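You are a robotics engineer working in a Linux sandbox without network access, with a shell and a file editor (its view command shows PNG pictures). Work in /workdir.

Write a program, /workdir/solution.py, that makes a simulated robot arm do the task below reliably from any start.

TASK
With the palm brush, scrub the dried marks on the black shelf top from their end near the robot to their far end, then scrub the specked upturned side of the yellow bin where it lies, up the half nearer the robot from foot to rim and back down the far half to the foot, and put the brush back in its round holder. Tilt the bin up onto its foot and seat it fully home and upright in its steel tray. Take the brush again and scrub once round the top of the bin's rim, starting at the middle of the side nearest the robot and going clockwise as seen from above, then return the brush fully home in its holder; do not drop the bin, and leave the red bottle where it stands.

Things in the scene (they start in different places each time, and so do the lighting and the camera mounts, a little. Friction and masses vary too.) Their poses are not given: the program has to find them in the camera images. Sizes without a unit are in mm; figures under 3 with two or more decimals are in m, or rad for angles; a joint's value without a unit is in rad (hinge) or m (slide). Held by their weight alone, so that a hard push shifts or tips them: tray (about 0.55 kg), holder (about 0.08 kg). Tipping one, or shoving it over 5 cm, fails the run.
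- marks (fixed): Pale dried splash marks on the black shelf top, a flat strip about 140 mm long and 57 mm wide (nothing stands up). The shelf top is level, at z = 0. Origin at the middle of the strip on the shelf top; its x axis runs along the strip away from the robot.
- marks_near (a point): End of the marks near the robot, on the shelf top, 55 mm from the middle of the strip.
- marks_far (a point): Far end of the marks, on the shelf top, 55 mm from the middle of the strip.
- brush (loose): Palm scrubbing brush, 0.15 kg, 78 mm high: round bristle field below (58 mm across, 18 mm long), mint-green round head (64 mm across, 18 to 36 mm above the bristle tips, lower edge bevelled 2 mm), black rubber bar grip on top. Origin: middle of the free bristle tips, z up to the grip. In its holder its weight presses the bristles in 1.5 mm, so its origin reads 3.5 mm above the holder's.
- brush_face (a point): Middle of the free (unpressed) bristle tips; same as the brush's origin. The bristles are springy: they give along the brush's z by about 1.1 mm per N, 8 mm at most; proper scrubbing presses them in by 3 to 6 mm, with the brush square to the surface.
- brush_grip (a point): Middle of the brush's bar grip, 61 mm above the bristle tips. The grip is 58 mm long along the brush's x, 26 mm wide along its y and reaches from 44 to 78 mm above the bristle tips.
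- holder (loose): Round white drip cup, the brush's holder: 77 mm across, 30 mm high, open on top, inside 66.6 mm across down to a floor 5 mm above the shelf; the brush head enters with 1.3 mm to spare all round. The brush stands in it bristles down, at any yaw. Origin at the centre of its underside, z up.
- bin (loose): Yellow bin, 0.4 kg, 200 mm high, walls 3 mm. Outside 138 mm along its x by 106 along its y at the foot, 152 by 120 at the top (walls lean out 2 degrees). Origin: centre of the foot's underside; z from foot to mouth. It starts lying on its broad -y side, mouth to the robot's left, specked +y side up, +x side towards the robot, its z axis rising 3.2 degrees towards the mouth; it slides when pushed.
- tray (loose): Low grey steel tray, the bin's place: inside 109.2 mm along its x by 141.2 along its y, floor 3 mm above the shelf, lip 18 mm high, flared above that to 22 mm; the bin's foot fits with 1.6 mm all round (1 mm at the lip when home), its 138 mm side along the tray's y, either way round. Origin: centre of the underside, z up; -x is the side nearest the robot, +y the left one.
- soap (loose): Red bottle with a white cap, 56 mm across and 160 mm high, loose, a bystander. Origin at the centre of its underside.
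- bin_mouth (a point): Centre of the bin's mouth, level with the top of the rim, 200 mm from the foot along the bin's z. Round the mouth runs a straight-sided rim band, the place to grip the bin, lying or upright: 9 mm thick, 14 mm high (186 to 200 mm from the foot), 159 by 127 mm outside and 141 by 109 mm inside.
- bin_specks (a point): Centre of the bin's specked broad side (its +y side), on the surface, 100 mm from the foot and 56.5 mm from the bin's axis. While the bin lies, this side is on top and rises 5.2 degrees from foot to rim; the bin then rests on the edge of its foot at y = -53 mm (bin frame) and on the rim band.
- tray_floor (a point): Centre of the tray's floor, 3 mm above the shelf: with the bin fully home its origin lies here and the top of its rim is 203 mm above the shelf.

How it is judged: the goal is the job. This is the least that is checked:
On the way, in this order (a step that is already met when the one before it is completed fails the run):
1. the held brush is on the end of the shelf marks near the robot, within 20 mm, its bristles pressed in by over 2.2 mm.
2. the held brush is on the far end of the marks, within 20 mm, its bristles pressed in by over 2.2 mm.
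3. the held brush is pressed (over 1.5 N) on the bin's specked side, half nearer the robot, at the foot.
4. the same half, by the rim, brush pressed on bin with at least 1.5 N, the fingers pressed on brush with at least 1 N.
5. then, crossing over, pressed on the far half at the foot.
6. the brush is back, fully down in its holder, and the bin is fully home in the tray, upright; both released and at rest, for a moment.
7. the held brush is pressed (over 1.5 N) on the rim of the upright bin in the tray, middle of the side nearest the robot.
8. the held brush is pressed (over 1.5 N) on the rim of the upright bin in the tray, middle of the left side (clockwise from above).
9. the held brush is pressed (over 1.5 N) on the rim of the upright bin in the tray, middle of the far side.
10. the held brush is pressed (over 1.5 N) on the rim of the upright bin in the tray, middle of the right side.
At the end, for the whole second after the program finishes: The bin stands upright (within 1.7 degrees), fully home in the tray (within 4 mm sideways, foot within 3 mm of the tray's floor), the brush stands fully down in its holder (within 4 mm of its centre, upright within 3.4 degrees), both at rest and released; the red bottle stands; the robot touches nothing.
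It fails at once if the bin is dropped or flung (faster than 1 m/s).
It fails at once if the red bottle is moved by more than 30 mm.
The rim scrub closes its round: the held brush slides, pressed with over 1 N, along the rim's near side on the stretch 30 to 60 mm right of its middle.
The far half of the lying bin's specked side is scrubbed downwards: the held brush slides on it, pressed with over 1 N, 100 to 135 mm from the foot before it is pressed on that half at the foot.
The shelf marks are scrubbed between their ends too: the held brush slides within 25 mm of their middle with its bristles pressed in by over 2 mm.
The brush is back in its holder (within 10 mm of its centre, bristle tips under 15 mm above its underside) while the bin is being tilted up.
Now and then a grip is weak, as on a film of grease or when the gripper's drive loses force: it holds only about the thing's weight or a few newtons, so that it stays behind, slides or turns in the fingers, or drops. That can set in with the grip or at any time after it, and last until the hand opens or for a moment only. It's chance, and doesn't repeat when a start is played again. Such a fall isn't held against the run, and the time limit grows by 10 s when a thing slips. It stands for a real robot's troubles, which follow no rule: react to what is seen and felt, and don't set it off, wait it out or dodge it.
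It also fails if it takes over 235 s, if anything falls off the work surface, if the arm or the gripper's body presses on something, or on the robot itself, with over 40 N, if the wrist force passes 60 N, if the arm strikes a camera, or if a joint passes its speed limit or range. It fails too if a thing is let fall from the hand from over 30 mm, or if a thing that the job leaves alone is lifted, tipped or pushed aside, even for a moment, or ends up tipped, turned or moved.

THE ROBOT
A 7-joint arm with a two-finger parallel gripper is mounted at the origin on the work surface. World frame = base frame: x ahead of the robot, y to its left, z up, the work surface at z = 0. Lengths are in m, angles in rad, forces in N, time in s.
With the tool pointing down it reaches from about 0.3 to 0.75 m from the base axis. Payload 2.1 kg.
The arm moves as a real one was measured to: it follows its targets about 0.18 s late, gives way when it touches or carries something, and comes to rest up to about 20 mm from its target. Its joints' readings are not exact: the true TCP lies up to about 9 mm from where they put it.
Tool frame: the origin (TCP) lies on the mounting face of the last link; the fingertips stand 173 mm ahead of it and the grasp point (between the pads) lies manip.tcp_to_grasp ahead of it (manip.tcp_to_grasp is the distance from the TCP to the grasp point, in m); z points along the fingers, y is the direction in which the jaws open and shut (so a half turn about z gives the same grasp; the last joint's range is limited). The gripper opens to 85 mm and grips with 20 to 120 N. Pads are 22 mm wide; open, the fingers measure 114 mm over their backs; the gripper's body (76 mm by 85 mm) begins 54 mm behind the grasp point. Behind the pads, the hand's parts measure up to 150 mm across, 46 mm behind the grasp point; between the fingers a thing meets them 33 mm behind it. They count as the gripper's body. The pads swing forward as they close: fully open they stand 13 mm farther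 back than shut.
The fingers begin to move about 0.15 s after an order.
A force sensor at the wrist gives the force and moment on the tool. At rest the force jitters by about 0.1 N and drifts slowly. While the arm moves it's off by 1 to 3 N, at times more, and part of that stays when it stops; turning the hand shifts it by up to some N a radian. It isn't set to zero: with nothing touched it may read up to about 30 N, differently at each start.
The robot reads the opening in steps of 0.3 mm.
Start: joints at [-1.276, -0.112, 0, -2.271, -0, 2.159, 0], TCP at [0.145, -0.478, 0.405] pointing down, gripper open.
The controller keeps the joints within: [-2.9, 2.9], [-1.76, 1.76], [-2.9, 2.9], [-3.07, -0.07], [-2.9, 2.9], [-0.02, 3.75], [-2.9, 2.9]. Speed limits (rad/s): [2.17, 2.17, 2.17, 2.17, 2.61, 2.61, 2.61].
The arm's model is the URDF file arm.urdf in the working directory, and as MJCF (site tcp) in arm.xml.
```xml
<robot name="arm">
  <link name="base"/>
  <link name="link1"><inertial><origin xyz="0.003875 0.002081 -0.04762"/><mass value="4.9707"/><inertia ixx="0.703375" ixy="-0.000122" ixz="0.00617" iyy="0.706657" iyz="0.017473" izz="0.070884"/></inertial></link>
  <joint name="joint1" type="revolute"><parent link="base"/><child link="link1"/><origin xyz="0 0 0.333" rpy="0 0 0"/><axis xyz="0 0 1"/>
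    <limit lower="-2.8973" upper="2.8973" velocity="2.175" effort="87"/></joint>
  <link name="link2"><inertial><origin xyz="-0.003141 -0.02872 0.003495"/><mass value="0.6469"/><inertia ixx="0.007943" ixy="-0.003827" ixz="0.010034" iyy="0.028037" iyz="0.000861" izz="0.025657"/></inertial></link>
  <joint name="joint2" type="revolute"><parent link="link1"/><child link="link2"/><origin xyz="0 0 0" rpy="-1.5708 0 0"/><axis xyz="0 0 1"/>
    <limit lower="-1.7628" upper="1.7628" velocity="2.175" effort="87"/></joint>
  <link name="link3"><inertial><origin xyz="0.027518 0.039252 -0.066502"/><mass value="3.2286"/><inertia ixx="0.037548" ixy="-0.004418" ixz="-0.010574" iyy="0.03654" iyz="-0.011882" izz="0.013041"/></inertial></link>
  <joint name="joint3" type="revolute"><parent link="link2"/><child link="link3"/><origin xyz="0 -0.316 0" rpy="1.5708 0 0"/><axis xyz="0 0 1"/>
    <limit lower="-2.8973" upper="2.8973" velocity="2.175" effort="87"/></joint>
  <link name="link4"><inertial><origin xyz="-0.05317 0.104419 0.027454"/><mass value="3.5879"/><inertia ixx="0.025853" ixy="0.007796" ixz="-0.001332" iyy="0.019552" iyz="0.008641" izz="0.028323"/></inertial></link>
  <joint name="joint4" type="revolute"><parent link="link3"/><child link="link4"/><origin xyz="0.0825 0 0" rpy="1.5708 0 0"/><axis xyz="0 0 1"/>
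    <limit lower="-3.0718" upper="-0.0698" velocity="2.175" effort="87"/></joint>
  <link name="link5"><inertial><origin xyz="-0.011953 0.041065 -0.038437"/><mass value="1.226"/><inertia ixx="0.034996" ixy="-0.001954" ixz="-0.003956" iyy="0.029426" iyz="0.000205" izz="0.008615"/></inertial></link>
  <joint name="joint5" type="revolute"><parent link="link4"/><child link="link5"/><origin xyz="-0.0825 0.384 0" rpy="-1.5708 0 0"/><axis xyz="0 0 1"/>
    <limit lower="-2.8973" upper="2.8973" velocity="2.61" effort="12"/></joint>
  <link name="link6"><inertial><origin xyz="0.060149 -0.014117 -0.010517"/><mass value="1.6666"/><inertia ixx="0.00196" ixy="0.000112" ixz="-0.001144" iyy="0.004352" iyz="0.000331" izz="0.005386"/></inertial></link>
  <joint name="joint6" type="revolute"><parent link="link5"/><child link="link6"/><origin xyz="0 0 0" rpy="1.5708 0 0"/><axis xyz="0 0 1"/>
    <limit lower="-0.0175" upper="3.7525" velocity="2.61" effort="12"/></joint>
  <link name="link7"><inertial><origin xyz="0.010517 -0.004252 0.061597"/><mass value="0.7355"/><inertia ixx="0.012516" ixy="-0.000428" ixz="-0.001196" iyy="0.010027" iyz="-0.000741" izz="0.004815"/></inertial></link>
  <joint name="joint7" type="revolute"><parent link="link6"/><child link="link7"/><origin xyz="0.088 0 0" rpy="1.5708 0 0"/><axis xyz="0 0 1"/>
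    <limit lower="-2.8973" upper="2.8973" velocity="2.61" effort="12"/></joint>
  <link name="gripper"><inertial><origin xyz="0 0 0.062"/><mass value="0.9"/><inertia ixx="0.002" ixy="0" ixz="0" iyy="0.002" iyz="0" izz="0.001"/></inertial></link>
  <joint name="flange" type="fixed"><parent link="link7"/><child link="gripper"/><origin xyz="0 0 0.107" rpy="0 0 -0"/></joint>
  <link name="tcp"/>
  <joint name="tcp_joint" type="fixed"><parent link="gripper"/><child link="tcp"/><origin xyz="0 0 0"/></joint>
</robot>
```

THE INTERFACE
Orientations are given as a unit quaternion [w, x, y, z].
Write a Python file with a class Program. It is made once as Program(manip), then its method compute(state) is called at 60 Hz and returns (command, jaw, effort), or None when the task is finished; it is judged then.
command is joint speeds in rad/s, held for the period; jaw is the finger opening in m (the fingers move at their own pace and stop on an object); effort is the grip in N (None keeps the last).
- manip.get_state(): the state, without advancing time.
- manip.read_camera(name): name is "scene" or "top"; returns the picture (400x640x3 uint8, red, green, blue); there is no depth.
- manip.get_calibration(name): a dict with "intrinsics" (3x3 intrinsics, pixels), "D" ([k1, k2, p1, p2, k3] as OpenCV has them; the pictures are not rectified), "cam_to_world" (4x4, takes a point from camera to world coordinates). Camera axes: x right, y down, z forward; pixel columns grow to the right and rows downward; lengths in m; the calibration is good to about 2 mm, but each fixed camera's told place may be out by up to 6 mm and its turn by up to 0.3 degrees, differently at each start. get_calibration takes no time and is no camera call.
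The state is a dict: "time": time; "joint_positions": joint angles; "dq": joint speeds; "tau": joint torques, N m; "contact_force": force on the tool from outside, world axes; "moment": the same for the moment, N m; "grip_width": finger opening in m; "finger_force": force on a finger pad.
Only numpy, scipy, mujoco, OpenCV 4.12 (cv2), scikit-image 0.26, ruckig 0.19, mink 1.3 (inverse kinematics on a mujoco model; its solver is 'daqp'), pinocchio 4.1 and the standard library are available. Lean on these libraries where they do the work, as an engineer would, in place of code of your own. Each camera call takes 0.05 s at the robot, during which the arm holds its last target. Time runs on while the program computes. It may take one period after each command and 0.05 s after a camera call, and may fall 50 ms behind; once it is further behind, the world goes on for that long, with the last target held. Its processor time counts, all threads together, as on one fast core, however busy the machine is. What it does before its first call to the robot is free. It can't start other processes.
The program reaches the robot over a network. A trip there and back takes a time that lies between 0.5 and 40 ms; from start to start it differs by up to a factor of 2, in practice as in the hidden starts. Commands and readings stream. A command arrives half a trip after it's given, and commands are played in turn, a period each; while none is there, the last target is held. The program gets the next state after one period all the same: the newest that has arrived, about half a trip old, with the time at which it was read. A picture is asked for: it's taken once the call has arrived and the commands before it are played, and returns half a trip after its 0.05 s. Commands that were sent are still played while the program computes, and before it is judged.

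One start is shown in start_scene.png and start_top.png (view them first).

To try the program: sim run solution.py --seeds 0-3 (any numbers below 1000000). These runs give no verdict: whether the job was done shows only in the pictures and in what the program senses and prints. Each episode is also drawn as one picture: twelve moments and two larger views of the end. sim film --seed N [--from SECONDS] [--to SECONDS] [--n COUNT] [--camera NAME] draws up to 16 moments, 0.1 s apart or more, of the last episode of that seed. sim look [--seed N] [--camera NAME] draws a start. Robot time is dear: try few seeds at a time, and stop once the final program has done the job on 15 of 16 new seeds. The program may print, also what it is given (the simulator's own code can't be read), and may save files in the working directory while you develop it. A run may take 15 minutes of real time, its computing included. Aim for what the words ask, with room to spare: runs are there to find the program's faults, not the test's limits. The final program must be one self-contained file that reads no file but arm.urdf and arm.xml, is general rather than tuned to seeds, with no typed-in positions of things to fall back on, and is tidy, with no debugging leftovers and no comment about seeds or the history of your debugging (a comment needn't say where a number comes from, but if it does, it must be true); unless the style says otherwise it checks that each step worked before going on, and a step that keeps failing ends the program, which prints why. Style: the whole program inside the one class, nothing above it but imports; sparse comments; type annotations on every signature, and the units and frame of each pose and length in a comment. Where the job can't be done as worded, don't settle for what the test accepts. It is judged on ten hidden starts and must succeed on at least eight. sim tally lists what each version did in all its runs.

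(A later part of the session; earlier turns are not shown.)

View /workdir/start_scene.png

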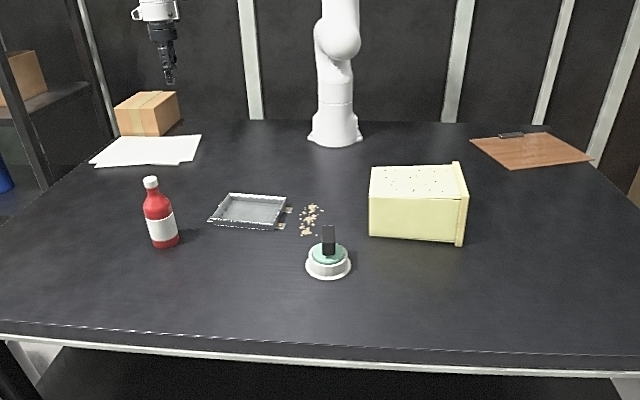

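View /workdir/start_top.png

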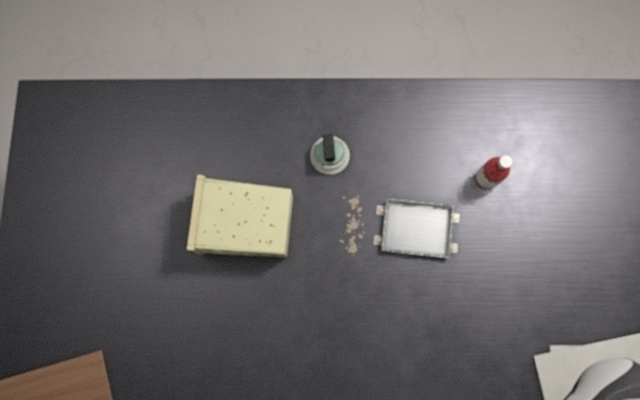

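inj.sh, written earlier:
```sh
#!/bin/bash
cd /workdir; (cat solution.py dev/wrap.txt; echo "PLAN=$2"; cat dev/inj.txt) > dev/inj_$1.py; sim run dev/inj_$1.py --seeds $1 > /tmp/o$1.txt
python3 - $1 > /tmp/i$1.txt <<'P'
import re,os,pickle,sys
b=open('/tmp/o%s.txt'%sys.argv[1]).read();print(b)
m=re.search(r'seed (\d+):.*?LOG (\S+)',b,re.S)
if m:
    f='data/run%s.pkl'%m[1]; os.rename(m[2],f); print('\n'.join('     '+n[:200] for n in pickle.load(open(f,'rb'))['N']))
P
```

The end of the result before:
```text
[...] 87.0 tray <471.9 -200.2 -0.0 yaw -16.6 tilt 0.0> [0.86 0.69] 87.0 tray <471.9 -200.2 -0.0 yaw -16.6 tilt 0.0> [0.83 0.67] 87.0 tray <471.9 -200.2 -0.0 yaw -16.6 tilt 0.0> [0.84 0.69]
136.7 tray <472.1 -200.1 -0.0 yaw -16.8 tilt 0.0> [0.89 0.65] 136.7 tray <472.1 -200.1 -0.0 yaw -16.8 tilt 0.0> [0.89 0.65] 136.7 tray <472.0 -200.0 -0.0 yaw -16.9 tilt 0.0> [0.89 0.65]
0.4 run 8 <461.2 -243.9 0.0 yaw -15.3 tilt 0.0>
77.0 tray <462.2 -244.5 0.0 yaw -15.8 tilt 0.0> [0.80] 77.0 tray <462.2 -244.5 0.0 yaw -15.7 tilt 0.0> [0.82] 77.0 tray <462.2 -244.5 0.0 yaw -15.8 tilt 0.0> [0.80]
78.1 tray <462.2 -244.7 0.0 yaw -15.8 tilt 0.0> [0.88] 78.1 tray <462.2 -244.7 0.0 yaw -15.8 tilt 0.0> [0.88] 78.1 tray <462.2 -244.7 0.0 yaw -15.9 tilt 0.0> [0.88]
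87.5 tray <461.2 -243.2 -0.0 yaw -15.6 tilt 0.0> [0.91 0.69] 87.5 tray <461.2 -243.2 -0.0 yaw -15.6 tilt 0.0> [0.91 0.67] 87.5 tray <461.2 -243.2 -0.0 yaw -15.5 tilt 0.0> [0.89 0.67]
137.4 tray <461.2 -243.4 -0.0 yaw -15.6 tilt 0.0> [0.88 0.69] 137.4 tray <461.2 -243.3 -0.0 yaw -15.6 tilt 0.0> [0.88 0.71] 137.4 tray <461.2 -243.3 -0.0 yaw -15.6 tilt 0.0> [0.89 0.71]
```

```bash
cd /workdir; python3 - <<'E'
s=open('solution.py').read()
def rep(a,b,n=1):
    global s
    assert s.count(a)==n,(s.count(a),a)
    s=s.replace(a,b)
def between(a,b,new):
    global s
    i=s.index(a);j=s.index(b,i);s=s[:i]+new+s[j:]
between('    def behind_bin','    def steps(','')
rep('''            elif parts is self.tray_parts:
                visible &= ~self.behind_bin(cam, self.apply(T, points))
''','')
between('    def track_tray','    def brush_is_home','')
rep('''        self.track_tray(views)
''','''        if self.room(self.apply(self.tray, self.tray_parts[0][0]), ["bin"]).min() > 0.01:
            tray, shares = self.refit(views, self.tray_parts, self.find_tray(views), self.SLIDING, (3, 2, 2))
            self.tray = tray if min(shares) > 0.7 else self.tray
''')
rep('''self.track_tray({"scene": self.sight_bin((0.005, 0.005, 0.003, 0.05, 0.05, 0.02))["scene"]})''','''self.sight_bin((0.005, 0.005, 0.003, 0.05, 0.05, 0.02))''')
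rep('''-> Views:
        hand, views = self.hand(), self.look()
        x, shares = self.fit(views, [''','''-> None:
        hand = self.hand()
        x, shares = self.fit(self.look(), [''')
rep('''        self.in_hand = np.linalg.inv(hand) @ self.bin
        return views
''','''        self.in_hand = np.linalg.inv(hand) @ self.bin
''')
rep('aside[:2] -= 0.003 *','aside[:2] -= 0.0035 *')
rep('''            tray, shares = self.refit(views, self.tray_parts, self.find_tray(views), self.SLIDING, (3, 2, 2))
''','''            tray, shares = self.refit(views, self.tray_parts, self.find_tray(views) or self.tray, self.SLIDING, (3, 2, 2))
'''.replace('self.find_tray(views) or self.tray','self.find_tray(views, self.tray)'))
rep('''    def find_tray(self, views: Views) -> np.ndarray:
        """Rough pose of the tray, from the brass screws on its four tabs."""''','''    def find_tray(self, views: Views, last: Optional[np.ndarray] = None) -> np.ndarray:
        """Rough pose of the tray, from the brass screws on its four tabs; its last pose if one is hidden."""''')
rep('''        if scores[yaw].max() < 2:
            raise self.Trouble("the tray is not in sight")
        return self.pose(points.reshape(-1, 3)[scores[yaw].argmax()] * (1, 1, 0), (0, 0, yaw))
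''','''        found = self.pose(points.reshape(-1, 3)[scores[yaw].argmax()] * (1, 1, 0), (0, 0, yaw))
        if scores[yaw].max() > 2 and (last is None or np.linalg.norm((found - last)[:3, 3]) < 0.05):
            return found
        if last is None:
            raise self.Trouble("the tray is not in sight")
        return last
''')
open('solution.py','w').write(s)
E
sed -i 's/ s.track_tray=lambda v:None;//' dev/inj.txt; cd dev
./inj.sh 9 "[('stood',1,.1,'tray'),('scrubbed',1,1.6,'drop')]" &
./inj.sh 10 "[('held bin',1,3.2,'drop'),('calib',1,.1,'end')]" &
./inj.sh 7 "[('closed',2,1.8,'drop'),('held bin',1,2.6,'weak'),('take',1,.1,'end')]" &
./inj.sh 11 "[('touch',1,1.5,'slide'),('bin after',1,3.4,'drop'),('drawn',1,.1,'end')]" &
wait; cat /tmp/i{9,10,7,11}.txt | grep -v -E "held \[|calib|scrubbed|survey"
```

```text
seed 9: stopped at 228.71 s: the program stopped with an error, or used up its computing time (228.71 s, 1.8 s of it while the program computed)
  peaks (forces smoothed over 0.04 s; joint_speed as a share of its limit): {'wrist_N': 7.33, 'joint_speed': 0.51}
  printed:
    Traceback (most recent call last):
      File "/workdir/dev/inj_9.py", line 1182, in compute
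        r=super().compute(st)
      File "/workdir/dev/inj_9.py", line 1151, in compute
        if r is None: s.dump()
                      ~~~~~~^^
      File "/workdir/dev/inj_9.py", line 1144, in dump
        _pk.dump(dict(L=s.L,I=s.I,N=s.N,F=s.F,eyes=s.eyes,cal=s.lenses),open(f,'wb'))
        ~~~~~~~~^^^^^^^^^^^^^^^^^^^^^^^^^^^^^^^^^^^^^^^^^^^^^^^^^^^^^^^^^^^^^^^^^^^^^
    OSError: [Errno 27] File too large
    8.6 s, weak grip on the brush: gripping again
    97.8 s, scrub_rim: the grip on the brush went weak
    144.2 s, scrub_rim: the grip on the brush went weak
    200.2 s, stow_brush: the brush caught on the holder
    Done: the bin is home in its tray and the brush is in its holder.
    LOG data/r_1799217401655384.pkl
seed 9 drawn, picture: /workdir/pics/film_46_9.png
1 run

seed 10: ran (95.44 s, 1.27 s of it while the program computed)
  peaks (forces smoothed over 0.04 s; joint_speed as a share of its limit): {'wrist_N': 16.48, 'joint_speed': 0.5}
  printed:
    76.5 s, seat_bin: the grip on the bin went weak
    LOG data/r_1799217171766304.pkl
seed 10 drawn, picture: /workdir/pics/film_47_10.png
1 run

     0.0 take <685.4 -11.9 3.5 yaw 25.9 tilt 0.0>
     9.1 closed [25.3] 58.67
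     17.7 touch [-0.7] 1.92
     28.6 touch [-0.5] 1.84
     38.8 bin after <440.6 147.1 52.9 yaw -165.4 tilt 86.8> <440.8 147.1 52.9 yaw -165.3 tilt 86.8>
     46.7 lowered [-0.3  0.1  2.5]
     46.7 seated <683.4 -4.9 3.1 yaw -90.0 tilt 0.1>
     48.9 drawn [-0.  0.  0.]
     58.2 closed [7.9] 97.20
     65.7 stood <449.9 97.9 0.0 yaw -165.4 tilt 0.0> <453.2 98.7 0.0 yaw -165.4 tilt 0.0> [0.75 0.91]
     73.0 closed [7.5] 97.39
     73.0 held bin [  0.3  -4.3   1.4  14.9 -17.6 -18. ] [0.52 0.85]
     76.2 INJECT drop
     76.7 set down <462.4 -150.8 41.8 yaw -96.2 tilt 0.3> [ 48.3 -19.8  -0. ] 0.00
     78.0 lowered [-1.3  2.4  9.1]
     84.2 bin <452.6 96.2 0.8 yaw -166.5 tilt 1.3> [0.00 0.00]
     84.2 bin search <484.7 -195.1 3.8 yaw 88.8 tilt 0.8> [1.00 0.95]
     84.2 brush <685.5 -3.4 5.0 yaw 92.0 tilt 3.6> 995.72
     84.2 stock <484.7 -195.1 3.8 yaw 88.8 tilt 0.8> <482.6 -197.8 -0.0 yaw -2.4 tilt 0.0> <682.9 -5.0 0.0 yaw 0.1 tilt 0.0> <682.9 -5.0 3.5 yaw -89.8 tilt 0.0>
     84.2 take <682.9 -5.0 3.5 yaw -89.8 tilt 0.0>
     91.5 closed [25.3] 58.71
     93.9 INJECT end
seed 7: ran (126.4 s, 2.58 s of it while the program computed)
  peaks (forces smoothed over 0.04 s; joint_speed as a share of its limit): {'wrist_N': 9.07, 'joint_speed': 0.51}
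  printed:
    60.6 s, seat_bin: the bin left the fingers
    73.8 s, weak grip on the bin: gripping again
    92.9 s, seat_bin: the grip on the bin went weak
    107.8 s, weak grip on the bin: gripping again
    LOG data/r_1799217211001403.pkl
seed 7 drawn, picture: /workdir/pics/film_49_7.png
1 run

     0.0 take <671.2 42.4 3.5 yaw 26.1 tilt 0.0>
     9.1 closed [25.3] 58.68
     17.8 touch [-0.6] 2.42
     28.7 touch [-0.3] 2.22
     39.1 bin after <507.4 148.2 52.9 yaw -163.1 tilt 86.8> <507.4 148.0 52.9 yaw -163.0 tilt 86.8>
     46.5 lowered [-0.4 -0.1  2.8]
     46.5 seated <669.7 48.1 3.2 yaw -90.1 tilt 0.1>
     48.7 drawn [-0.  0.  0.]
     58.1 closed [7.9] 97.15
     59.9 INJECT drop
     65.6 bin <532.8 136.6 55.7 yaw -148.0 tilt 87.7> [0.30 0.16]
     65.6 bin search <571.1 73.8 52.6 yaw -148.0 tilt 86.8> [1.00 0.91]
     65.6 brush <673.3 49.1 4.0 yaw 89.9 tilt 5.3> 1089.43
     65.6 stock <571.1 73.8 52.6 yaw -148.0 tilt 86.8> <463.7 -223.6 0.0 yaw -11.8 tilt 0.0> <669.4 47.9 0.0 yaw 1.3 tilt 0.0> <669.4 47.9 3.5 yaw 90.7 tilt 0.0>
     65.6 drawn [-79.3 -10.3  -0. ]
     73.8 closed [8.9] 13.68
     76.0 closed [7.9] 97.29
     83.5 stood <517.7 22.0 -0.0 yaw -148.4 tilt 0.0> <518.2 21.1 -0.0 yaw -148.0 tilt 0.0> [0.77 0.80]
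     90.3 closed [7.5] 97.42
     90.3 held bin [  1.5  -0.8  -0.6   0.3   0.4 -15.7] [0.39 0.80]
     92.9 INJECT weak
     93.1 set down <458.8 -104.4 35.4 yaw -115.1 tilt 0.1> [47.4 -2.9  0. ] 0.00
     95.8 lowered [-1.4 -0.2  8.2]
     101.1 bin <557.9 14.3 24.5 yaw -138.7 tilt 14.5> [0.11 0.12]
     101.1 bin search <476.7 -32.4 -0.1 yaw 65.3 tilt 0.4> [1.00 0.94]
     101.1 brush <673.3 50.4 5.0 yaw 90.9 tilt 6.4> 1030.57
     101.1 stock <476.7 -32.4 -0.1 yaw 65.3 tilt 0.4> <463.7 -223.7 0.0 yaw -11.7 tilt 0.0> <669.4 47.9 0.0 yaw -0.2 tilt 0.0> <669.4 47.9 3.5 yaw 89.9 tilt 0.0>
     107.8 closed [8.9] 6.38
     110.0 closed [7.5] 97.49
     110.0 held bin [  0.8  -0.4  -0.3   0.9   3.4 -14.7] [0.82 0.92]
     113.8 held bin [ 2.4  2.6 -1.2 11.4 11.4  4.9] [0.28 0.95]
     114.9 held bin [-0.2  0.   0.1  1.1 -1.8  0.2] [0.38 0.96]
     118.3 lowered [-1.   0.4  6.4]
     118.3 down <465.3 -224.5 1.8 yaw 78.3 tilt 0.3> <463.7 -223.7 0.0 yaw -11.7 tilt 0.0>
     124.1 bin <463.2 -224.3 2.0 yaw 78.0 tilt 0.3> [0.99 0.98]
     124.1 brush <673.7 49.4 4.5 yaw 90.3 tilt 6.1> 928.59
     124.1 stock <463.2 -224.3 2.0 yaw 78.0 tilt 0.3> <463.7 -223.7 0.0 yaw -11.7 tilt 0.0> <669.4 47.9 0.0 yaw -0.0 tilt 0.0> <669.4 47.9 3.5 yaw 90.6 tilt 0.0>
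     124.1 take <669.4 47.9 3.5 yaw 90.6 tilt 0.0>
     124.7 INJECT end
seed 11: ran (46.58 s, 1.04 s of it while the program computed)
  peaks (forces smoothed over 0.04 s; joint_speed as a share of its limit): {'wrist_N': 3.15, 'joint_speed': 0.5}
  printed:
    40.5 s, stow_brush: the grip on the brush went weak
    40.7 s, setting down: the brush left the fingers
    LOG data/r_1799217104594879.pkl
seed 11 drawn, picture: /workdir/pics/film_48_11.png
1 run

     0.0 take <644.4 8.6 3.5 yaw 102.6 tilt 0.0>
     8.1 closed [25.3] 58.70
     15.8 touch [-0.2] 2.21
     17.3 INJECT slide
     26.4 touch [-2.8] 1.95
     36.7 bin after <478.0 129.6 52.9 yaw -174.3 tilt 86.8> <477.9 129.6 52.9 yaw -174.3 tilt 86.8>
     40.1 INJECT drop
     40.6 set down <634.5 6.6 83.1 yaw -90.1 tilt 0.1> [54.5 -2.3  0. ] 0.00
     44.6 bin <477.8 129.6 52.8 yaw -174.3 tilt 86.8> [0.99 0.99]
     44.6 brush <645.9 5.8 1.3 yaw 91.3 tilt 3.4> 1059.03
     44.6 stock <477.8 129.6 52.8 yaw -174.3 tilt 86.8> <485.4 -239.9 -0.0 yaw -5.7 tilt 0.0> <639.8 6.0 0.0 yaw -0.1 tilt 0.0> <639.8 6.0 3.5 yaw 90.8 tilt 0.0>
     44.6 drawn [-0.  0.  0.]
     45.2 INJECT end
Traceback (most recent call last):
  File "<stdin>", line 5, in <module>
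_pickle.UnpicklingError: pickle data was truncated
```

```bash
cd /workdir; sim film --seed 9 --from 142 --to 202 --n 16; sim film --seed 9 --from 76 --to 106 --n 16
```

View /workdir/pics/part_4_9.png

View /workdir/pics/part_5_9.png

```text
picture: /workdir/pics/part_4_9.png
picture: /workdir/pics/part_5_9.png
```

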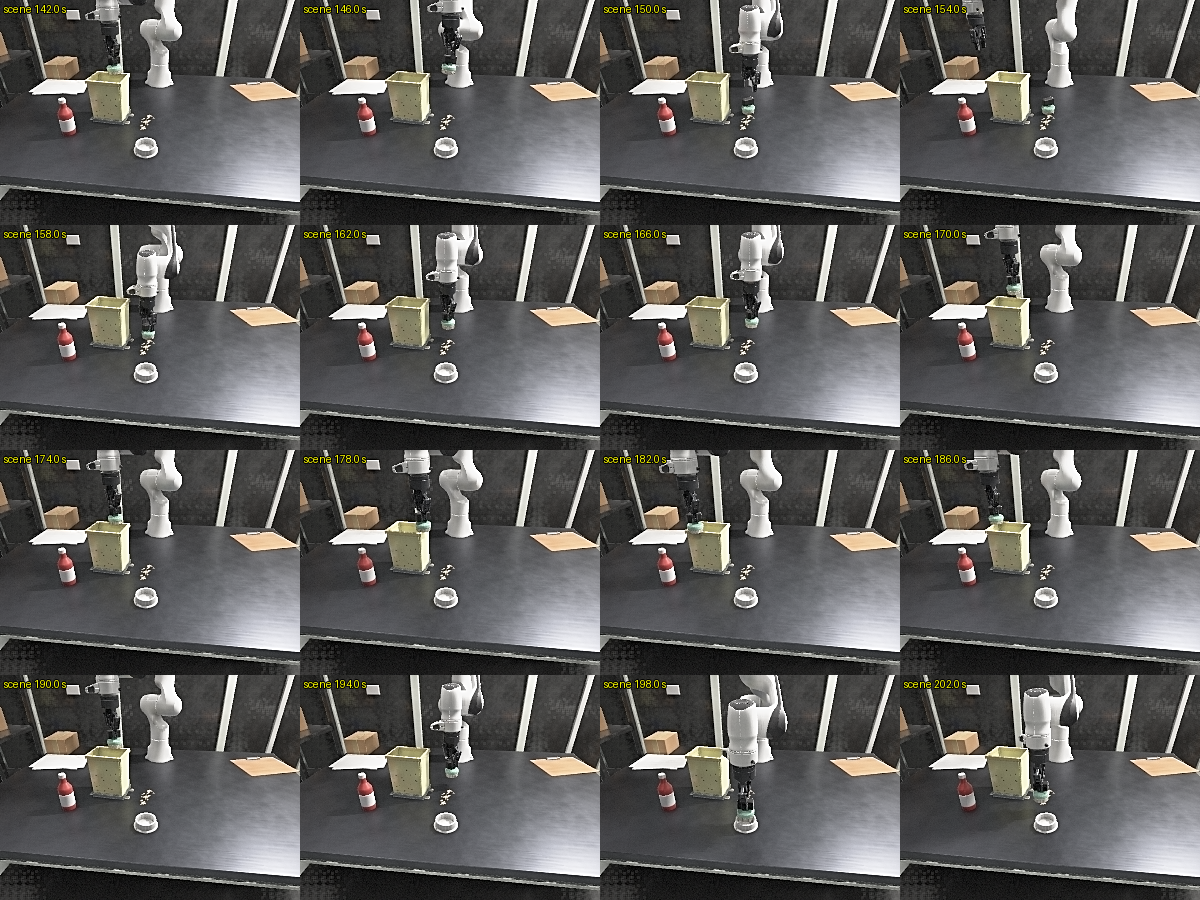

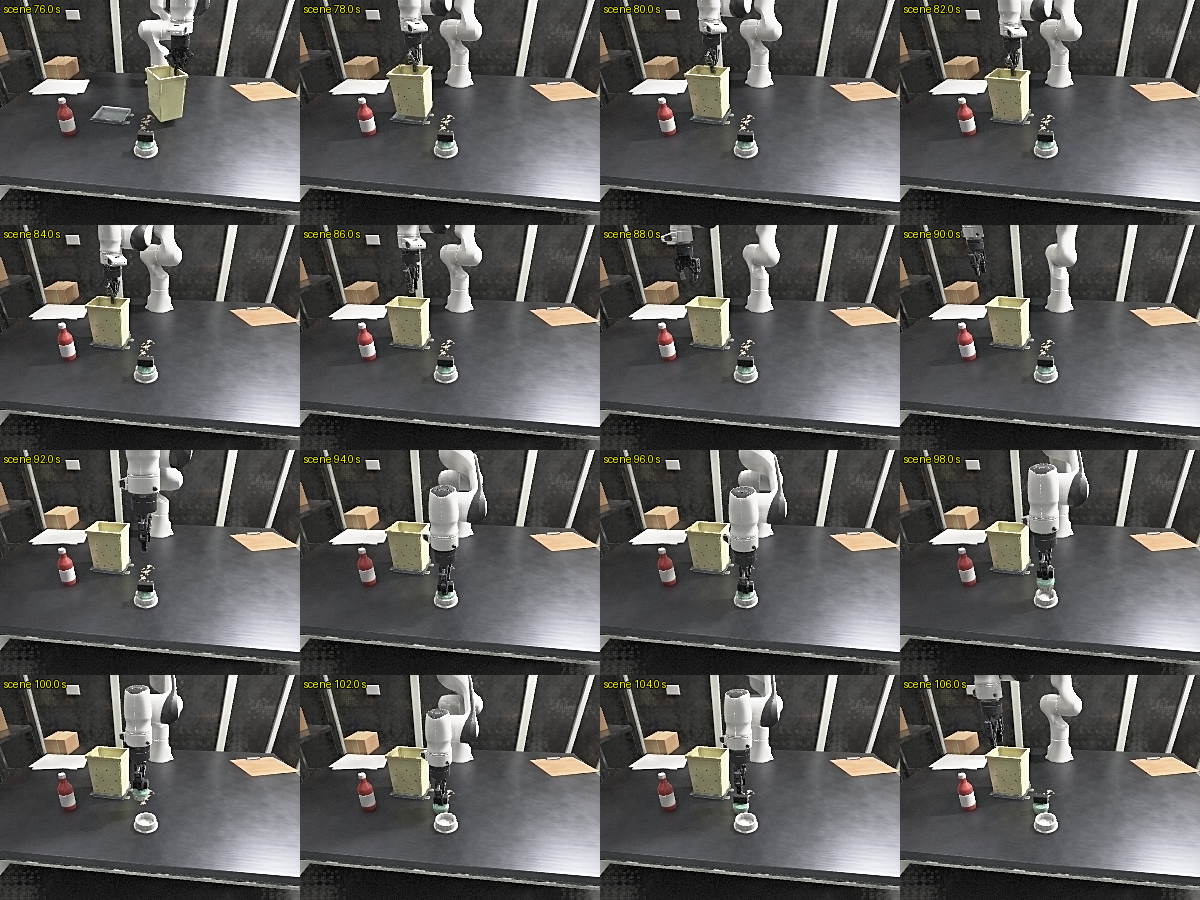

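```bash
cd /workdir; python3 - <<'E'
s=open('solution.py').read()
def rep(a,b,n=1):
    global s
    assert s.count(a)==n,(s.count(a),a)
    s=s.replace(a,b)
def between(a,b,new):
    global s
    i=s.index(a);j=s.index(b,i);s=s[:i]+new+s[j:]
between('    def scrub_rim','    def finish','''    def scrub_rim(self) -> Steps:
        yield from self.seat_bin()
        yield from self.take_brush()
        rim, yaw, way_in = self.rim_plan()
        for hand in way_in:
            yield from self.carry(hand)
        y, x = self.RIM
        yield from self.scrub(rim, [(-x, 0), (-x, y), (x, y), (x, -y), (-x, -y), (-x, 0.005)], 3.6, yaw)

    def leave_rim(self) -> Steps:
        if self.held:
            outside, beside = self.rim_plan()[2][::-1]
            yield from self.lift(0.008)
            yield from self.glide(outside, 0.1)
            yield from self.carry(beside)

    def rim_plan(self) -> tuple[np.ndarray, float, list[np.ndarray]]:
        """The rim's frame (x away from the robot, y to its left), the brush's world yaw, and hand poses leading to it."""
        rim = self.pose(self.apply(self.bin, (0, 0, 0.2)), (0, 0, self.yaw(self.bin) % np.pi - np.pi / 2))
        y, x = self.RIM
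        # Held at 45 degrees to the rim, the brush cannot topple out from between the pads.
        yaw = self.yaw(rim) - np.pi / 4
        # It rises beside the bin and comes in from outside, not over the mouth (m, rim frame).
        way_in = (-x - 0.04, y + 0.1, 0.05 - rim[2, 3]), (-x - 0.012, 0, 0.016)
        return rim, yaw, [self.placing(rim, point, yaw) for point in way_in]

''')
rep('''self.seat_bin, self.scrub_rim,
                     self.stow_brush''','''self.seat_bin, self.scrub_rim,
                     self.leave_rim, self.stow_brush''')
rep('''        yield from self.scrub(self.marks, [(-0.057, aside), (0.057, aside)], 4.0, self.WORK_YAW)
        yield from self.lift(0.02)
''','''        yield from self.scrub(self.marks, [(-0.057, aside), (0.057, aside)], 4.0, self.WORK_YAW)
''')
rep('''        start = self.aim()
        way = np.linspace''','''        start = self.aim()
        self.load = np.array([0, 0, self.WEIGHT["brush"]])
        way = np.linspace''')
rep('''        yield from self.lift(0.02)
        if np.linalg.norm(self.apply(self.bin - before''','''        if np.linalg.norm(self.apply(self.bin - before''')
rep('''        yield from self.take_brush()
        yield from self.carry(self.placing(self.holder, (0, 0, 0.0635), self.WORK_YAW))
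        yield from self.settle()
        views =''','''        yield from self.take_brush()
        yield from self.carry(self.placing(self.holder, (0, 0, self.SHOW), self.WORK_YAW))
        yield from self.settle()
        views =''')
rep('(0, 0, 0.0635)','(0, 0, self.SHOW)')
rep('''        yield from self.lift(0.06 if from_holder else 0.03)''','''        yield from self.lift(self.SHOW - self.BRUSH_HOME if from_holder else 0.01)''')
rep('''    WORK_YAW =''','''    SHOW = 0.06  # m, height of the bristle tips while the held brush is looked at over its holder
    WORK_YAW =''')
between('''        yield from self.glide(self.placing(self.holder, (0, 0, 0.037)''','''    def right_brush''','''        home = self.pose(self.holder[:3, 3] + (0, 0, self.BRUSH_HOME), (0, 0, self.WORK_YAW))
        yield from self.insert(home, 0.033, (0.031, 0.031))
        yield from self.release(0.06)
        self.brush = home

''')
between('''        yield from self.insert_bin(''','''    def sight_bin''','''        for _ in range(2):
            yield from self.settle()
            self.sight_bin(self.HANGING)
            yield from self.glide(self.pose((0, 0, 0.031)) @ goal @ np.linalg.inv(self.in_hand), 0.05)
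        yield from self.insert(self.pose((0, 0, 0.003)) @ goal, 0.028, self.FOOT)
        yield from self.release(0.04)
        yield from self.take_stock()
        if not self.bin_is_home():
            raise self.Trouble("the bin is not home in its tray")

''')
rep('''    FREE = (''','''    HANGING = (0.005, 0.005, 0.003, 0.05, 0.05, 0.02)
    FREE = (''')
rep('''    def lift(self''','''    def insert(self, home: np.ndarray, height: float, half: Sequence[float]) -> Steps:
        """Lowers the held thing (half sizes in m) to the pose home from height m above it, feeling for the edge."""
        aside = np.zeros(3)  # m, home's frame: correction learnt by touch
        for _ in range(self.TRIES):
            yield from self.glide(home @ self.pose(aside + (0, 0, height)) @ np.linalg.inv(self.in_hand), 0.08)
            yield from self.settle()
            zero = self.wrench(18)
            for force in (self.WEIGHT[self.held] + 1.3, 1.6 * self.WEIGHT[self.held]):
                yield from self.lower(height + 0.012, 0.02, force)
                thing = self.hand() @ self.in_hand
                self.note("down", thing, home)
                if thing[2, 3] < home[2, 3] + 0.0035:
                    self.bin = thing if self.held == "bin" else self.bin
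                    return
            # The line of the contact force shows which side has caught.
            force, moment = np.split(self.wrench(8) - zero, 2)
            touch = (self.hand() @ np.linalg.inv(self.grasp))[:3, 3] + np.cross(force, moment) / (force @ force)
            touch += force * (thing[2, 3] - touch[2]) / max(force[2], 1)
            side = np.clip((touch - thing[:3, 3]) @ home[:3, :2] / half, -1, 1)
            aside[:2] -= 0.003 * side
            self.note("lip", side * 0.1, aside)
            yield from self.glide(self.hand(), 0.05)
            yield from self.lift(home[2, 3] + height + 0.002 - thing[2, 3])
            if self.held == "bin":
                yield from self.settle()
                self.sight_bin(self.HANGING)
        raise self.Trouble(f"the {self.held} keeps catching on its way down")

    def lift(self''')
between('''        elif np.linalg.norm(place - self.holder''','''        else:
            if self.bin[2, 2] > 0.7''','''        elif np.linalg.norm((place - self.holder[:3, 3])[:2]) < 0.004 and (self.grip_is_weak() or place[2] < 0.025):
            height = self.BRUSH_HOME
''')
rep('''            yield from self.lift(max(0.036 - (self.aim() @ self.in_hand)[2, 3], 0.008 * (name == "brush")))
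''','''            yield from self.lift(max(0.036 - (self.aim() @ self.in_hand)[2, 3], 0.008 * (self.load[2] <= 0)))
''')
rep('abs(np.linalg.norm(spots, axis=1) - 0.52) < 0.16','abs(np.linalg.norm(spots, axis=1) - 0.51) < 0.17')
rep('''            while self.jaw > 0:
                self.jaw = max(self.jaw - (0.1 if self.jaw > width + 0.025 else 0.05) * self.DT, 0.0)
                yield
''','''            while self.jaw > max(width - 0.012, 0):
                self.jaw -= (0.1 if self.jaw > width + 0.025 else 0.05) * self.DT
                yield
            self.jaw = 0.0
''')
rep('''        yield from self.glide(self.overhead(self.aim()), 0.3)
''','''        if self.aim()[2, 3] < 0.235:
            yield from self.glide(self.overhead(self.aim()), 0.3)
''')
rep('''        yield from self.glide(self.aim() @ self.pose((0, 0, -0.06)), 0.12)''','''        yield from self.glide(self.aim() @ self.pose((0, 0, -0.06)), 0.15)''')
rep('abs(end - start).max() / 1.1, 0.8)','abs(end - start).max() / 1.25, 0.7)')
rep('np.linalg.norm(b - a) / 0.04, 0.4)','np.linalg.norm(b - a) / 0.045, 0.4)')
open('solution.py','w').write(s)
w=open('dev/wrap.txt').read()
w=w.replace("I=s.I,","I=s.I[-110:],")
open('dev/wrap.txt','w').write(w)
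w=open('dev/inj.txt').read()
w=w.replace("'drop':.35","'drop':.6").replace("t0+(.35 if","t0+(.45 if").replace("            if s.act[0]=='end'","            if s.act[0]=='holder': s.holder=s.pose((.006,.002,0))@s.holder; s.track_holder=lambda *v:None; s.act=('none',0,0,0)\n            if s.act[0]=='end'")
open('dev/inj.txt','w').write(w)
E
rm data/r_*.pkl; cd dev
./inj.sh 12 "[('scrubbed',3,2.2,'drop')]" &
./inj.sh 13 "[('scrubbed',1,1.9,'drop'),('bin after',1,.1,'holder'),('drawn',1,.1,'end')]" &
./inj.sh 14 "[('bin after',1,1.9,'drop'),('touch',1,5,'drop')]" &
./inj.sh 15 "[('bin after',1,1.3,'drop'),('drawn',1,.1,'end')]" &
wait; cat /tmp/i{12,13,14,15}.txt | grep -v -E "held \[|scrubbed|survey"
```

```text
seed 12: ran (158.89 s, 2.12 s of it while the program computed)
  peaks (forces smoothed over 0.04 s; joint_speed as a share of its limit): {'wrist_N': 9.14, 'joint_speed': 0.58}
  printed:
    114.6 s, leave_rim: the grip on the brush went weak
    115.0 s, setting down: the brush left the fingers
    125.7 s, stow_brush: the grip on the brush went weak
    Done: the bin is home in its tray and the brush is in its holder.
    LOG data/r_1799217699200442.pkl
seed 12 drawn, picture: /workdir/pics/film_53_12.png
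1 run

     0.0 take <654.9 48.4 3.5 yaw 107.5 tilt 0.0>
     7.1 closed [25.3] 58.30
     10.0 calib [  0.    0.    0.   -5.6  -1.2 -13.1  -2. ] [-6.5  1.   2. ] [-1.   0.1  0.3 -0.3  0.2  0.2 -0.1]
     14.8 touch [0.1] 2.00
     24.6 touch [1.1] 2.05
     34.0 bin after <466.9 158.5 52.9 yaw 175.7 tilt 86.8> <467.7 158.2 52.9 yaw 176.2 tilt 86.8>
     41.3 lowered [-0.5  0.   4. ]
     41.3 down <650.8 47.3 1.5 yaw -90.1 tilt 0.1> <649.9 47.3 3.5 yaw -90.0 tilt 0.0>
     43.5 drawn [0. 0. 0.]
     52.2 closed [7.2] 97.47
     59.7 stood <463.8 112.2 -0.0 yaw 174.7 tilt 0.0> <463.2 108.6 -0.0 yaw 175.7 tilt 0.0> [1.00 0.99]
     65.7 closed [7.5] 97.42
     65.7 held bin [  0.2   3.6  -0.5  -0.8  -4.2 -18.2] [0.32 0.91]
     70.8 held bin [ 5.7  9.5 -0.5 41.6  9.2 -3.8] [0.38 0.90]
     72.1 held bin [-0.1  0.2  0.  -4.8  6.3 -2.6] [0.39 0.88]
     75.0 lowered [-1.4  0.7  7.7]
     75.0 down <457.3 -236.7 2.2 yaw -104.5 tilt 0.4> <455.4 -235.0 3.0 yaw -104.6 tilt 0.0>
     80.0 bin <457.4 -236.2 3.1 yaw -104.3 tilt 0.4> [0.97 0.94]
     80.0 brush <653.8 45.5 4.2 yaw 89.7 tilt 4.9> 859.35
     80.0 stock <457.4 -236.2 3.1 yaw -104.3 tilt 0.4> <455.4 -235.0 0.0 yaw -14.6 tilt 0.0> <649.8 47.1 0.0 yaw -0.5 tilt 0.0> <649.8 47.1 3.5 yaw 90.1 tilt 0.0>
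     80.0 take <649.8 47.1 3.5 yaw 90.1 tilt 0.0>
     86.5 closed [25.3] 58.67
     88.8 calib [ 0.   0.   0.  -1.  -0.  -0.9  0.2] [-0.5 -0.  -0.1] [-0.1 -0.  -0.   0.5  0.1 -0.2 -0.1]
     96.8 touch [0.5] 2.06
     114.1 INJECT drop
     114.7 set down <404.0 -43.5 220.7 yaw -59.2 tilt 0.3> [40.4 -4.3  0. ] 0.00
     117.6 bin <456.9 -236.2 3.0 yaw -104.6 tilt 0.4> [1.00 0.96]
     117.6 brush <410.6 -27.4 -1.6 yaw 121.1 tilt 0.5> 726.89
     117.6 stock <456.9 -236.2 3.0 yaw -104.6 tilt 0.4> <455.4 -235.0 0.0 yaw -14.6 tilt 0.0> <649.5 47.0 0.0 yaw 0.9 tilt 0.0> <410.4 -27.2 -1.5 yaw 121.3 tilt 0.0>
     117.6 take <410.4 -27.2 -1.5 yaw 121.3 tilt 0.0>
     124.0 closed [25.3] 58.73
     125.9 set down <419.7 -24.3 60.3 yaw -60.0 tilt 0.1> [42.  -2.4  0. ] 0.00
     127.8 lowered [-0.9 -0.5  4.9]
     132.9 bin <457.3 -236.1 3.1 yaw -104.6 tilt 0.5> [1.00 0.95]
     132.9 brush <424.2 -23.3 -1.6 yaw 117.8 tilt 0.7> 699.16
     132.9 stock <457.3 -236.1 3.1 yaw -104.6 tilt 0.5> <455.4 -235.0 0.0 yaw -14.6 tilt 0.0> <649.5 47.0 0.0 yaw -0.3 tilt 0.0> <424.1 -22.9 -1.5 yaw 117.6 tilt 0.0>
     132.9 take <424.1 -22.9 -1.5 yaw 117.6 tilt 0.0>
     139.3 closed [25.3] 58.72
     143.6 calib [0.  0.  0.  3.9 2.6] [ 1.9  0.6 -0.6] [ 0.3  0.1 -0.1 -0.  -0. ]
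     147.1 lowered [-0.5 -0.1  2.8]
     147.1 down <649.4 47.1 13.5 yaw -90.1 tilt 0.0> <649.0 47.2 3.5 yaw -90.0 tilt 0.0>
     147.4 lowered [-0.3  0.1  2.1]
     147.4 down <649.6 47.1 13.2 yaw -90.1 tilt 0.1> <649.0 47.2 3.5 yaw -90.0 tilt 0.0>
     147.4 lip [  33.7 -100. ] [-1.  3.  0.]
     151.5 lowered [-1.  -0.3  3.9]
     151.5 down <652.8 48.4 3.2 yaw -90.0 tilt 0.1> <649.0 47.2 3.5 yaw -90.0 tilt 0.0>
     156.7 bin <457.3 -236.2 3.1 yaw -104.6 tilt 0.5> [1.00 0.95]
     156.7 brush <653.7 48.0 5.0 yaw 95.8 tilt 5.6> 876.48
     156.7 stock <457.3 -236.2 3.1 yaw -104.6 tilt 0.5> <455.4 -235.0 0.0 yaw -14.6 tilt 0.0> <650.0 47.2 0.0 yaw -0.9 tilt 0.0> <650.0 47.2 3.5 yaw -90.2 tilt 0.0>
seed 13: ran (69.45 s, 0.89 s of it while the program computed)
  peaks (forces smoothed over 0.04 s; joint_speed as a share of its limit): {'wrist_N': 4.05, 'joint_speed': 0.58}
  printed:
    20.8 s, scrub_side: the grip on the brush went weak
    21.2 s, setting down: the brush left the fingers
    LOG data/r_1799217570775098.pkl
seed 13 drawn, picture: /workdir/pics/film_51_13.png
1 run

     0.0 take <680.3 41.0 3.5 yaw 97.6 tilt 0.0>
     7.1 closed [25.3] 58.64
     9.8 calib [  0.    0.    0.   -8.8  -0.9 -18.9  -2.3] [-9.3  0.4  1.5] [-1.4  0.1  0.2 -0.3 -0.2  0.3  0.1]
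     14.7 touch [-0.9] 1.95
     20.3 INJECT drop
     20.9 set down <448.3 112.2 145.3 yaw -90.0 tilt 4.6> [47.8  2.2  0. ] 0.00
     24.0 bin <468.5 109.9 53.1 yaw -175.7 tilt 86.9> [0.99 0.99]
     24.0 brush <483.7 77.4 -1.4 yaw 84.5 tilt 2.0> 956.36
     24.0 stock <468.5 109.9 53.1 yaw -175.7 tilt 86.9> <451.6 -222.6 -0.0 yaw -15.7 tilt 0.0> <672.1 40.4 0.0 yaw -0.7 tilt 0.0> <483.9 78.6 -1.5 yaw 84.5 tilt 0.0>
     24.0 take <483.9 78.6 -1.5 yaw 84.5 tilt 0.0>
     30.7 closed [25.3] 58.61
     35.5 calib [0.  0.  0.  1.5 6.6] [ 0.8  1.7 -1.7] [ 0.1  0.2 -0.2 -0.  -0. ]
     41.3 touch [0.5] 2.10
     50.8 bin after <469.2 112.6 53.1 yaw -175.3 tilt 86.9> <468.5 109.9 53.1 yaw -175.7 tilt 86.9>
     51.1 INJECT holder
     57.5 lowered [-0.3  0.2  2.5]
     57.5 down <679.2 42.2 13.7 yaw -89.9 tilt 0.1> <678.1 42.4 3.5 yaw -90.0 tilt 0.0>
     57.9 lowered [-0.2 -0.1  2.6]
     57.9 down <679.9 42.2 13.5 yaw -89.9 tilt 0.3> <678.1 42.4 3.5 yaw -90.0 tilt 0.0>
     57.9 lip [ -1.7 -30.8] [0.1 0.9 0. ]
     61.4 lowered [-0.6 -0.1  2.8]
     61.4 down <680.0 42.2 13.4 yaw -90.0 tilt 0.1> <678.1 42.4 3.5 yaw -90.0 tilt 0.0>
     61.7 lowered [-0.6 -0.2  3. ]
     61.7 down <680.7 42.2 13.0 yaw -90.0 tilt 0.2> <678.1 42.4 3.5 yaw -90.0 tilt 0.0>
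     61.7 lip [-37.   35.2] [ 1.2 -0.1  0. ]
     65.8 lowered [-0.7  0.3  4.3]
     65.8 down <678.8 41.6 3.0 yaw -90.0 tilt 0.1> <678.1 42.4 3.5 yaw -90.0 tilt 0.0>
     68.0 drawn [-0.  0.  0.]
     68.0 INJECT end
seed 14: ran (193.73 s, 2.64 s of it while the program computed)
  peaks (forces smoothed over 0.04 s; joint_speed as a share of its limit): {'wrist_N': 8.2, 'joint_speed': 0.59}
  printed:
    7.9 s, weak grip on the brush: gripping again
    40.4 s, stow_brush: the grip on the brush went weak
    40.8 s, setting down: the brush left the fingers
    50.3 s, weak grip on the brush: gripping again
    120.2 s, scrub_rim: the grip on the brush went weak
    137.7 s, scrub_rim: the grip on the brush went weak
    Done: the bin is home in its tray and the brush is in its holder.
    LOG data/r_1799217748780381.pkl
seed 14 drawn, picture: /workdir/pics/film_52_14.png
1 run

     0.0 take <678.2 1.5 3.5 yaw 48.1 tilt 0.0>
     7.9 closed [25.9] 10.33
     10.2 closed [25.3] 58.67
     13.6 calib [  0.    0.    0.   -7.6   8.3 -21.9  21.2] [-11.    5.   -5.4] [-1.6  0.8 -0.8  0.2  0.7  0.  -0.4]
     18.7 touch [-1.2] 2.32
     28.6 touch [-0.8] 1.95
     38.0 bin after <443.6 142.5 52.9 yaw 178.9 tilt 86.8> <444.3 142.2 52.9 yaw 179.2 tilt 86.8>
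     39.9 INJECT drop
     40.5 set down <652.3 25.4 144.7 yaw -90.1 tilt 0.7> [59.2  7.   0. ] 0.00
     43.5 bin <444.7 141.9 53.8 yaw 179.2 tilt 87.1> [0.98 1.00]
     43.5 brush <610.2 46.1 0.3 yaw 88.7 tilt 6.1> 814.06
     43.5 stock <444.7 141.9 53.8 yaw 179.2 tilt 87.1> <485.4 -199.5 -0.0 yaw -12.9 tilt 0.0> <671.5 9.2 0.0 yaw 1.2 tilt 0.0> <607.4 48.5 -1.5 yaw 86.8 tilt 0.0>
     43.5 take <607.4 48.5 -1.5 yaw 86.8 tilt 0.0>
     50.3 closed [25.9] 17.30
     52.6 closed [25.3] 58.68
     55.5 calib [0.  0.  0.  1.7 1.1] [ 0.8  0.3 -0.3] [ 0.1  0.  -0.  -0.  -0. ]
     59.7 lowered [-0.8 -0.1  4.3]
     59.7 down <673.9 8.1 0.8 yaw -90.0 tilt 0.2> <672.9 8.3 3.5 yaw -90.0 tilt 0.0>
     61.9 drawn [0. 0. 0.]
     70.6 closed [7.5] 97.27
     78.2 stood <438.9 91.5 -0.0 yaw 178.5 tilt 0.0> <444.5 91.6 0.0 yaw 179.2 tilt 0.0> [0.73 0.95]
     84.1 closed [7.5] 97.38
     84.1 held bin [-1.2 -2.1  0.1  1.3 -7.4 -4.5] [0.50 0.90]
     88.9 held bin [ 1.3  4.5 -0.2 38.8 12.3 -5.9] [0.29 0.98]
     90.1 held bin [-0.3 -0.3 -0.5 -0.1  0.5 -0.2] [0.63 0.96]
     93.0 lowered [-1.6  0.7  7.4]
     93.0 down <488.1 -199.9 3.0 yaw -102.8 tilt 0.4> <485.4 -199.5 3.0 yaw -102.9 tilt 0.0>
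     97.9 bin <486.7 -199.4 3.3 yaw -102.6 tilt 0.2> [1.00 0.93]
     97.9 brush <677.5 7.5 4.4 yaw 88.8 tilt 4.2> 858.65
     97.9 stock <486.7 -199.4 3.3 yaw -102.6 tilt 0.2> <485.4 -199.5 -0.0 yaw -12.9 tilt 0.0> <672.9 8.3 0.0 yaw -0.2 tilt 0.0> <672.9 8.3 3.5 yaw 89.1 tilt 0.0>
     97.9 take <672.9 8.3 3.5 yaw 89.1 tilt 0.0>
     104.3 closed [25.3] 58.69
     106.7 calib [ 0.   0.   0.  -0.5 -0.2 -1.8 -0.8] [-0.8 -0.3  0.1] [-0.1 -0.   0.  -0.3 -0.2  0.2  0.1]
     114.7 touch [-0.3] 2.21
     119.7 INJECT drop
     121.6 closed [25.3] 58.24
     121.6 set down <555.7 -139.0 195.8 yaw -57.5 tilt 0.2> [57.1 -4.9  0. ] 0.00
     125.9 lowered [-0.6  0.   5.3]
     130.9 bin <486.5 -199.4 3.3 yaw -102.6 tilt 0.2> [1.00 0.94]
     130.9 brush <571.7 -42.4 -1.8 yaw 123.1 tilt 3.3> 926.17
     130.9 stock <486.5 -199.4 3.3 yaw -102.6 tilt 0.2> <485.4 -199.5 -0.0 yaw -12.9 tilt 0.0> <672.8 8.3 0.0 yaw 5.1 tilt 0.0> <569.9 -41.4 -1.5 yaw 123.5 tilt 0.0>
     130.9 take <569.9 -41.4 -1.5 yaw 123.5 tilt 0.0>
     137.4 closed [25.3] 58.74
     137.9 set down <570.5 -41.4 8.3 yaw -56.5 tilt 0.1> [57.1 -4.1  0. ] 0.00
     138.5 lowered [-0.6 -0.1  5.5]
     143.6 bin <486.7 -199.3 3.3 yaw -102.6 tilt 0.3> [1.00 0.95]
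     143.6 brush <573.5 -41.0 -1.8 yaw 123.0 tilt 2.1> 932.96
     143.6 stock <486.7 -199.3 3.3 yaw -102.6 tilt 0.3> <485.4 -199.5 -0.0 yaw -12.9 tilt 0.0> <672.8 8.3 0.0 yaw 3.9 tilt 0.0> <572.3 -40.7 -1.5 yaw 123.4 tilt 0.0>
     143.6 take <572.3 -40.7 -1.5 yaw 123.4 tilt 0.0>
     150.1 closed [25.3] 58.74
     153.2 calib [0.  0.  0.  1.6 3.6] [ 0.8  0.9 -0.9] [ 0.1  0.1 -0.1 -0.  -0. ]
     161.2 touch [0.2] 2.01
     186.4 lowered [-0.6 -0.3  3.5]
     186.4 down <673.5 8.1 2.4 yaw -90.0 tilt 0.1> <672.7 8.3 3.5 yaw -90.0 tilt 0.0>
     191.5 bin <486.5 -199.4 3.3 yaw -102.6 tilt 0.3> [1.00 0.93]
     191.5 brush <676.8 7.8 4.6 yaw 88.7 tilt 4.1> 865.73
     191.5 stock <486.5 -199.4 3.3 yaw -102.6 tilt 0.3> <485.4 -199.5 -0.0 yaw -12.9 tilt 0.0> <672.9 8.4 0.0 yaw 0.3 tilt 0.0> <672.9 8.4 3.5 yaw 89.0 tilt 0.0>
seed 15: ran (99.94 s, 2.15 s of it while the program computed)
  peaks (forces smoothed over 0.04 s; joint_speed as a share of its limit): {'wrist_N': 3.87, 'joint_speed': 0.58}
  printed:
    36.5 s, stow_brush: the grip on the brush went weak
    36.9 s, setting down: the brush left the fingers
    69.2 s, stow_brush: the grip on the brush went weak
    84.3 s, weak grip on the brush: gripping again
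    86.7 s, weak grip on the brush: gripping again
    LOG data/r_1799217602764775.pkl
seed 15 drawn, picture: /workdir/pics/film_50_15.png
1 run

     0.0 take <673.6 35.2 3.5 yaw 135.4 tilt 0.0>
     7.1 closed [25.3] 58.71
     10.5 calib [  0.    0.    0.   -2.6  -2.6 -18.2 -12.9] [-9.   2.8  9. ] [-1.4  0.4  1.4  0.  -0.9  0.1  0.4]
     15.5 touch [-0.2] 2.40
     25.2 touch [-0.6] 2.52
     34.8 bin after <459.1 114.3 52.9 yaw -164.4 tilt 86.8> <459.2 114.4 52.9 yaw -164.3 tilt 86.8>
     36.1 INJECT drop
     36.7 set down <564.9 98.5 144.2 yaw -90.1 tilt 3.1> [56.5  5.4  0. ] 0.00
     39.7 bin <459.6 116.0 53.3 yaw -164.0 tilt 86.9> [0.99 0.98]
     39.7 brush <504.0 98.1 32.2 yaw 162.2 tilt 93.1> 896.31
     39.7 stock <459.6 116.0 53.3 yaw -164.0 tilt 86.9> <481.8 -184.4 -0.0 yaw -3.4 tilt 0.0> <671.5 33.1 0.0 yaw -3.8 tilt 0.0> <504.0 98.1 32.2 yaw 162.2 tilt 93.1>
     39.7 right <504.0 98.1 32.2 yaw 162.2 tilt 93.1> 0 <511.7 32.7 29.1 yaw -90.3 tilt 131.6>
     46.7 closed [25.3] 58.09
     51.5 set down <548.7 23.2 40.1 yaw -90.1 tilt 0.1> [54.9  2.3  0. ] 0.00
     52.9 lowered [-0.   0.2  4.2]
     58.5 bin <459.2 116.1 53.0 yaw -164.0 tilt 86.8> [0.97 1.00]
     58.5 brush <549.4 18.1 -1.6 yaw 90.7 tilt 2.3> 863.37
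     58.5 stock <459.2 116.1 53.0 yaw -164.0 tilt 86.8> <481.6 -184.2 -0.0 yaw -3.4 tilt 0.0> <671.5 33.1 0.0 yaw -3.4 tilt 0.0> <548.6 19.3 -1.5 yaw 90.5 tilt 0.0>
     58.5 take <548.6 19.3 -1.5 yaw 90.5 tilt 0.0>
     65.2 closed [25.3] 58.56
     68.3 calib [0.  0.  0.  3.4 2.3] [ 1.7  0.6 -0.6] [ 0.3  0.1 -0.1 -0.  -0. ]
     69.4 set down <671.6 33.7 59.8 yaw -90.1 tilt 0.0> [58.2  0.4  0. ] 0.00
     72.5 lowered [-0.8 -0.1  4.5]
     77.7 bin <459.6 116.0 53.3 yaw -164.0 tilt 86.9> [1.00 1.00]
     77.7 brush <582.9 1.7 -1.8 yaw 91.0 tilt 2.5> 889.17
     77.7 stock <459.6 116.0 53.3 yaw -164.0 tilt 86.9> <481.6 -184.2 -0.0 yaw -3.4 tilt 0.0> <671.5 33.1 0.0 yaw -3.8 tilt 0.0> <581.6 2.4 -1.5 yaw 90.6 tilt 0.0>
     77.7 take <581.6 2.4 -1.5 yaw 90.6 tilt 0.0>
     84.3 closed [25.6] 26.07
     86.7 closed [25.6] 24.01
     89.0 closed [25.3] 58.72
     92.0 calib [ 0.   0.   0.  -1.   0.4] [-0.5  0.1 -0.1] [-0.1  0.  -0.   0.  -0. ]
     96.1 lowered [-0.6  0.1  3.6]
     96.1 down <672.0 33.2 2.0 yaw -90.0 tilt 0.1> <671.1 33.0 3.5 yaw -90.0 tilt 0.0>
     98.3 drawn [-0.  0.  0.]
     98.4 INJECT end
rm: cannot remove 'data/r_*.pkl': No such file or directory
```

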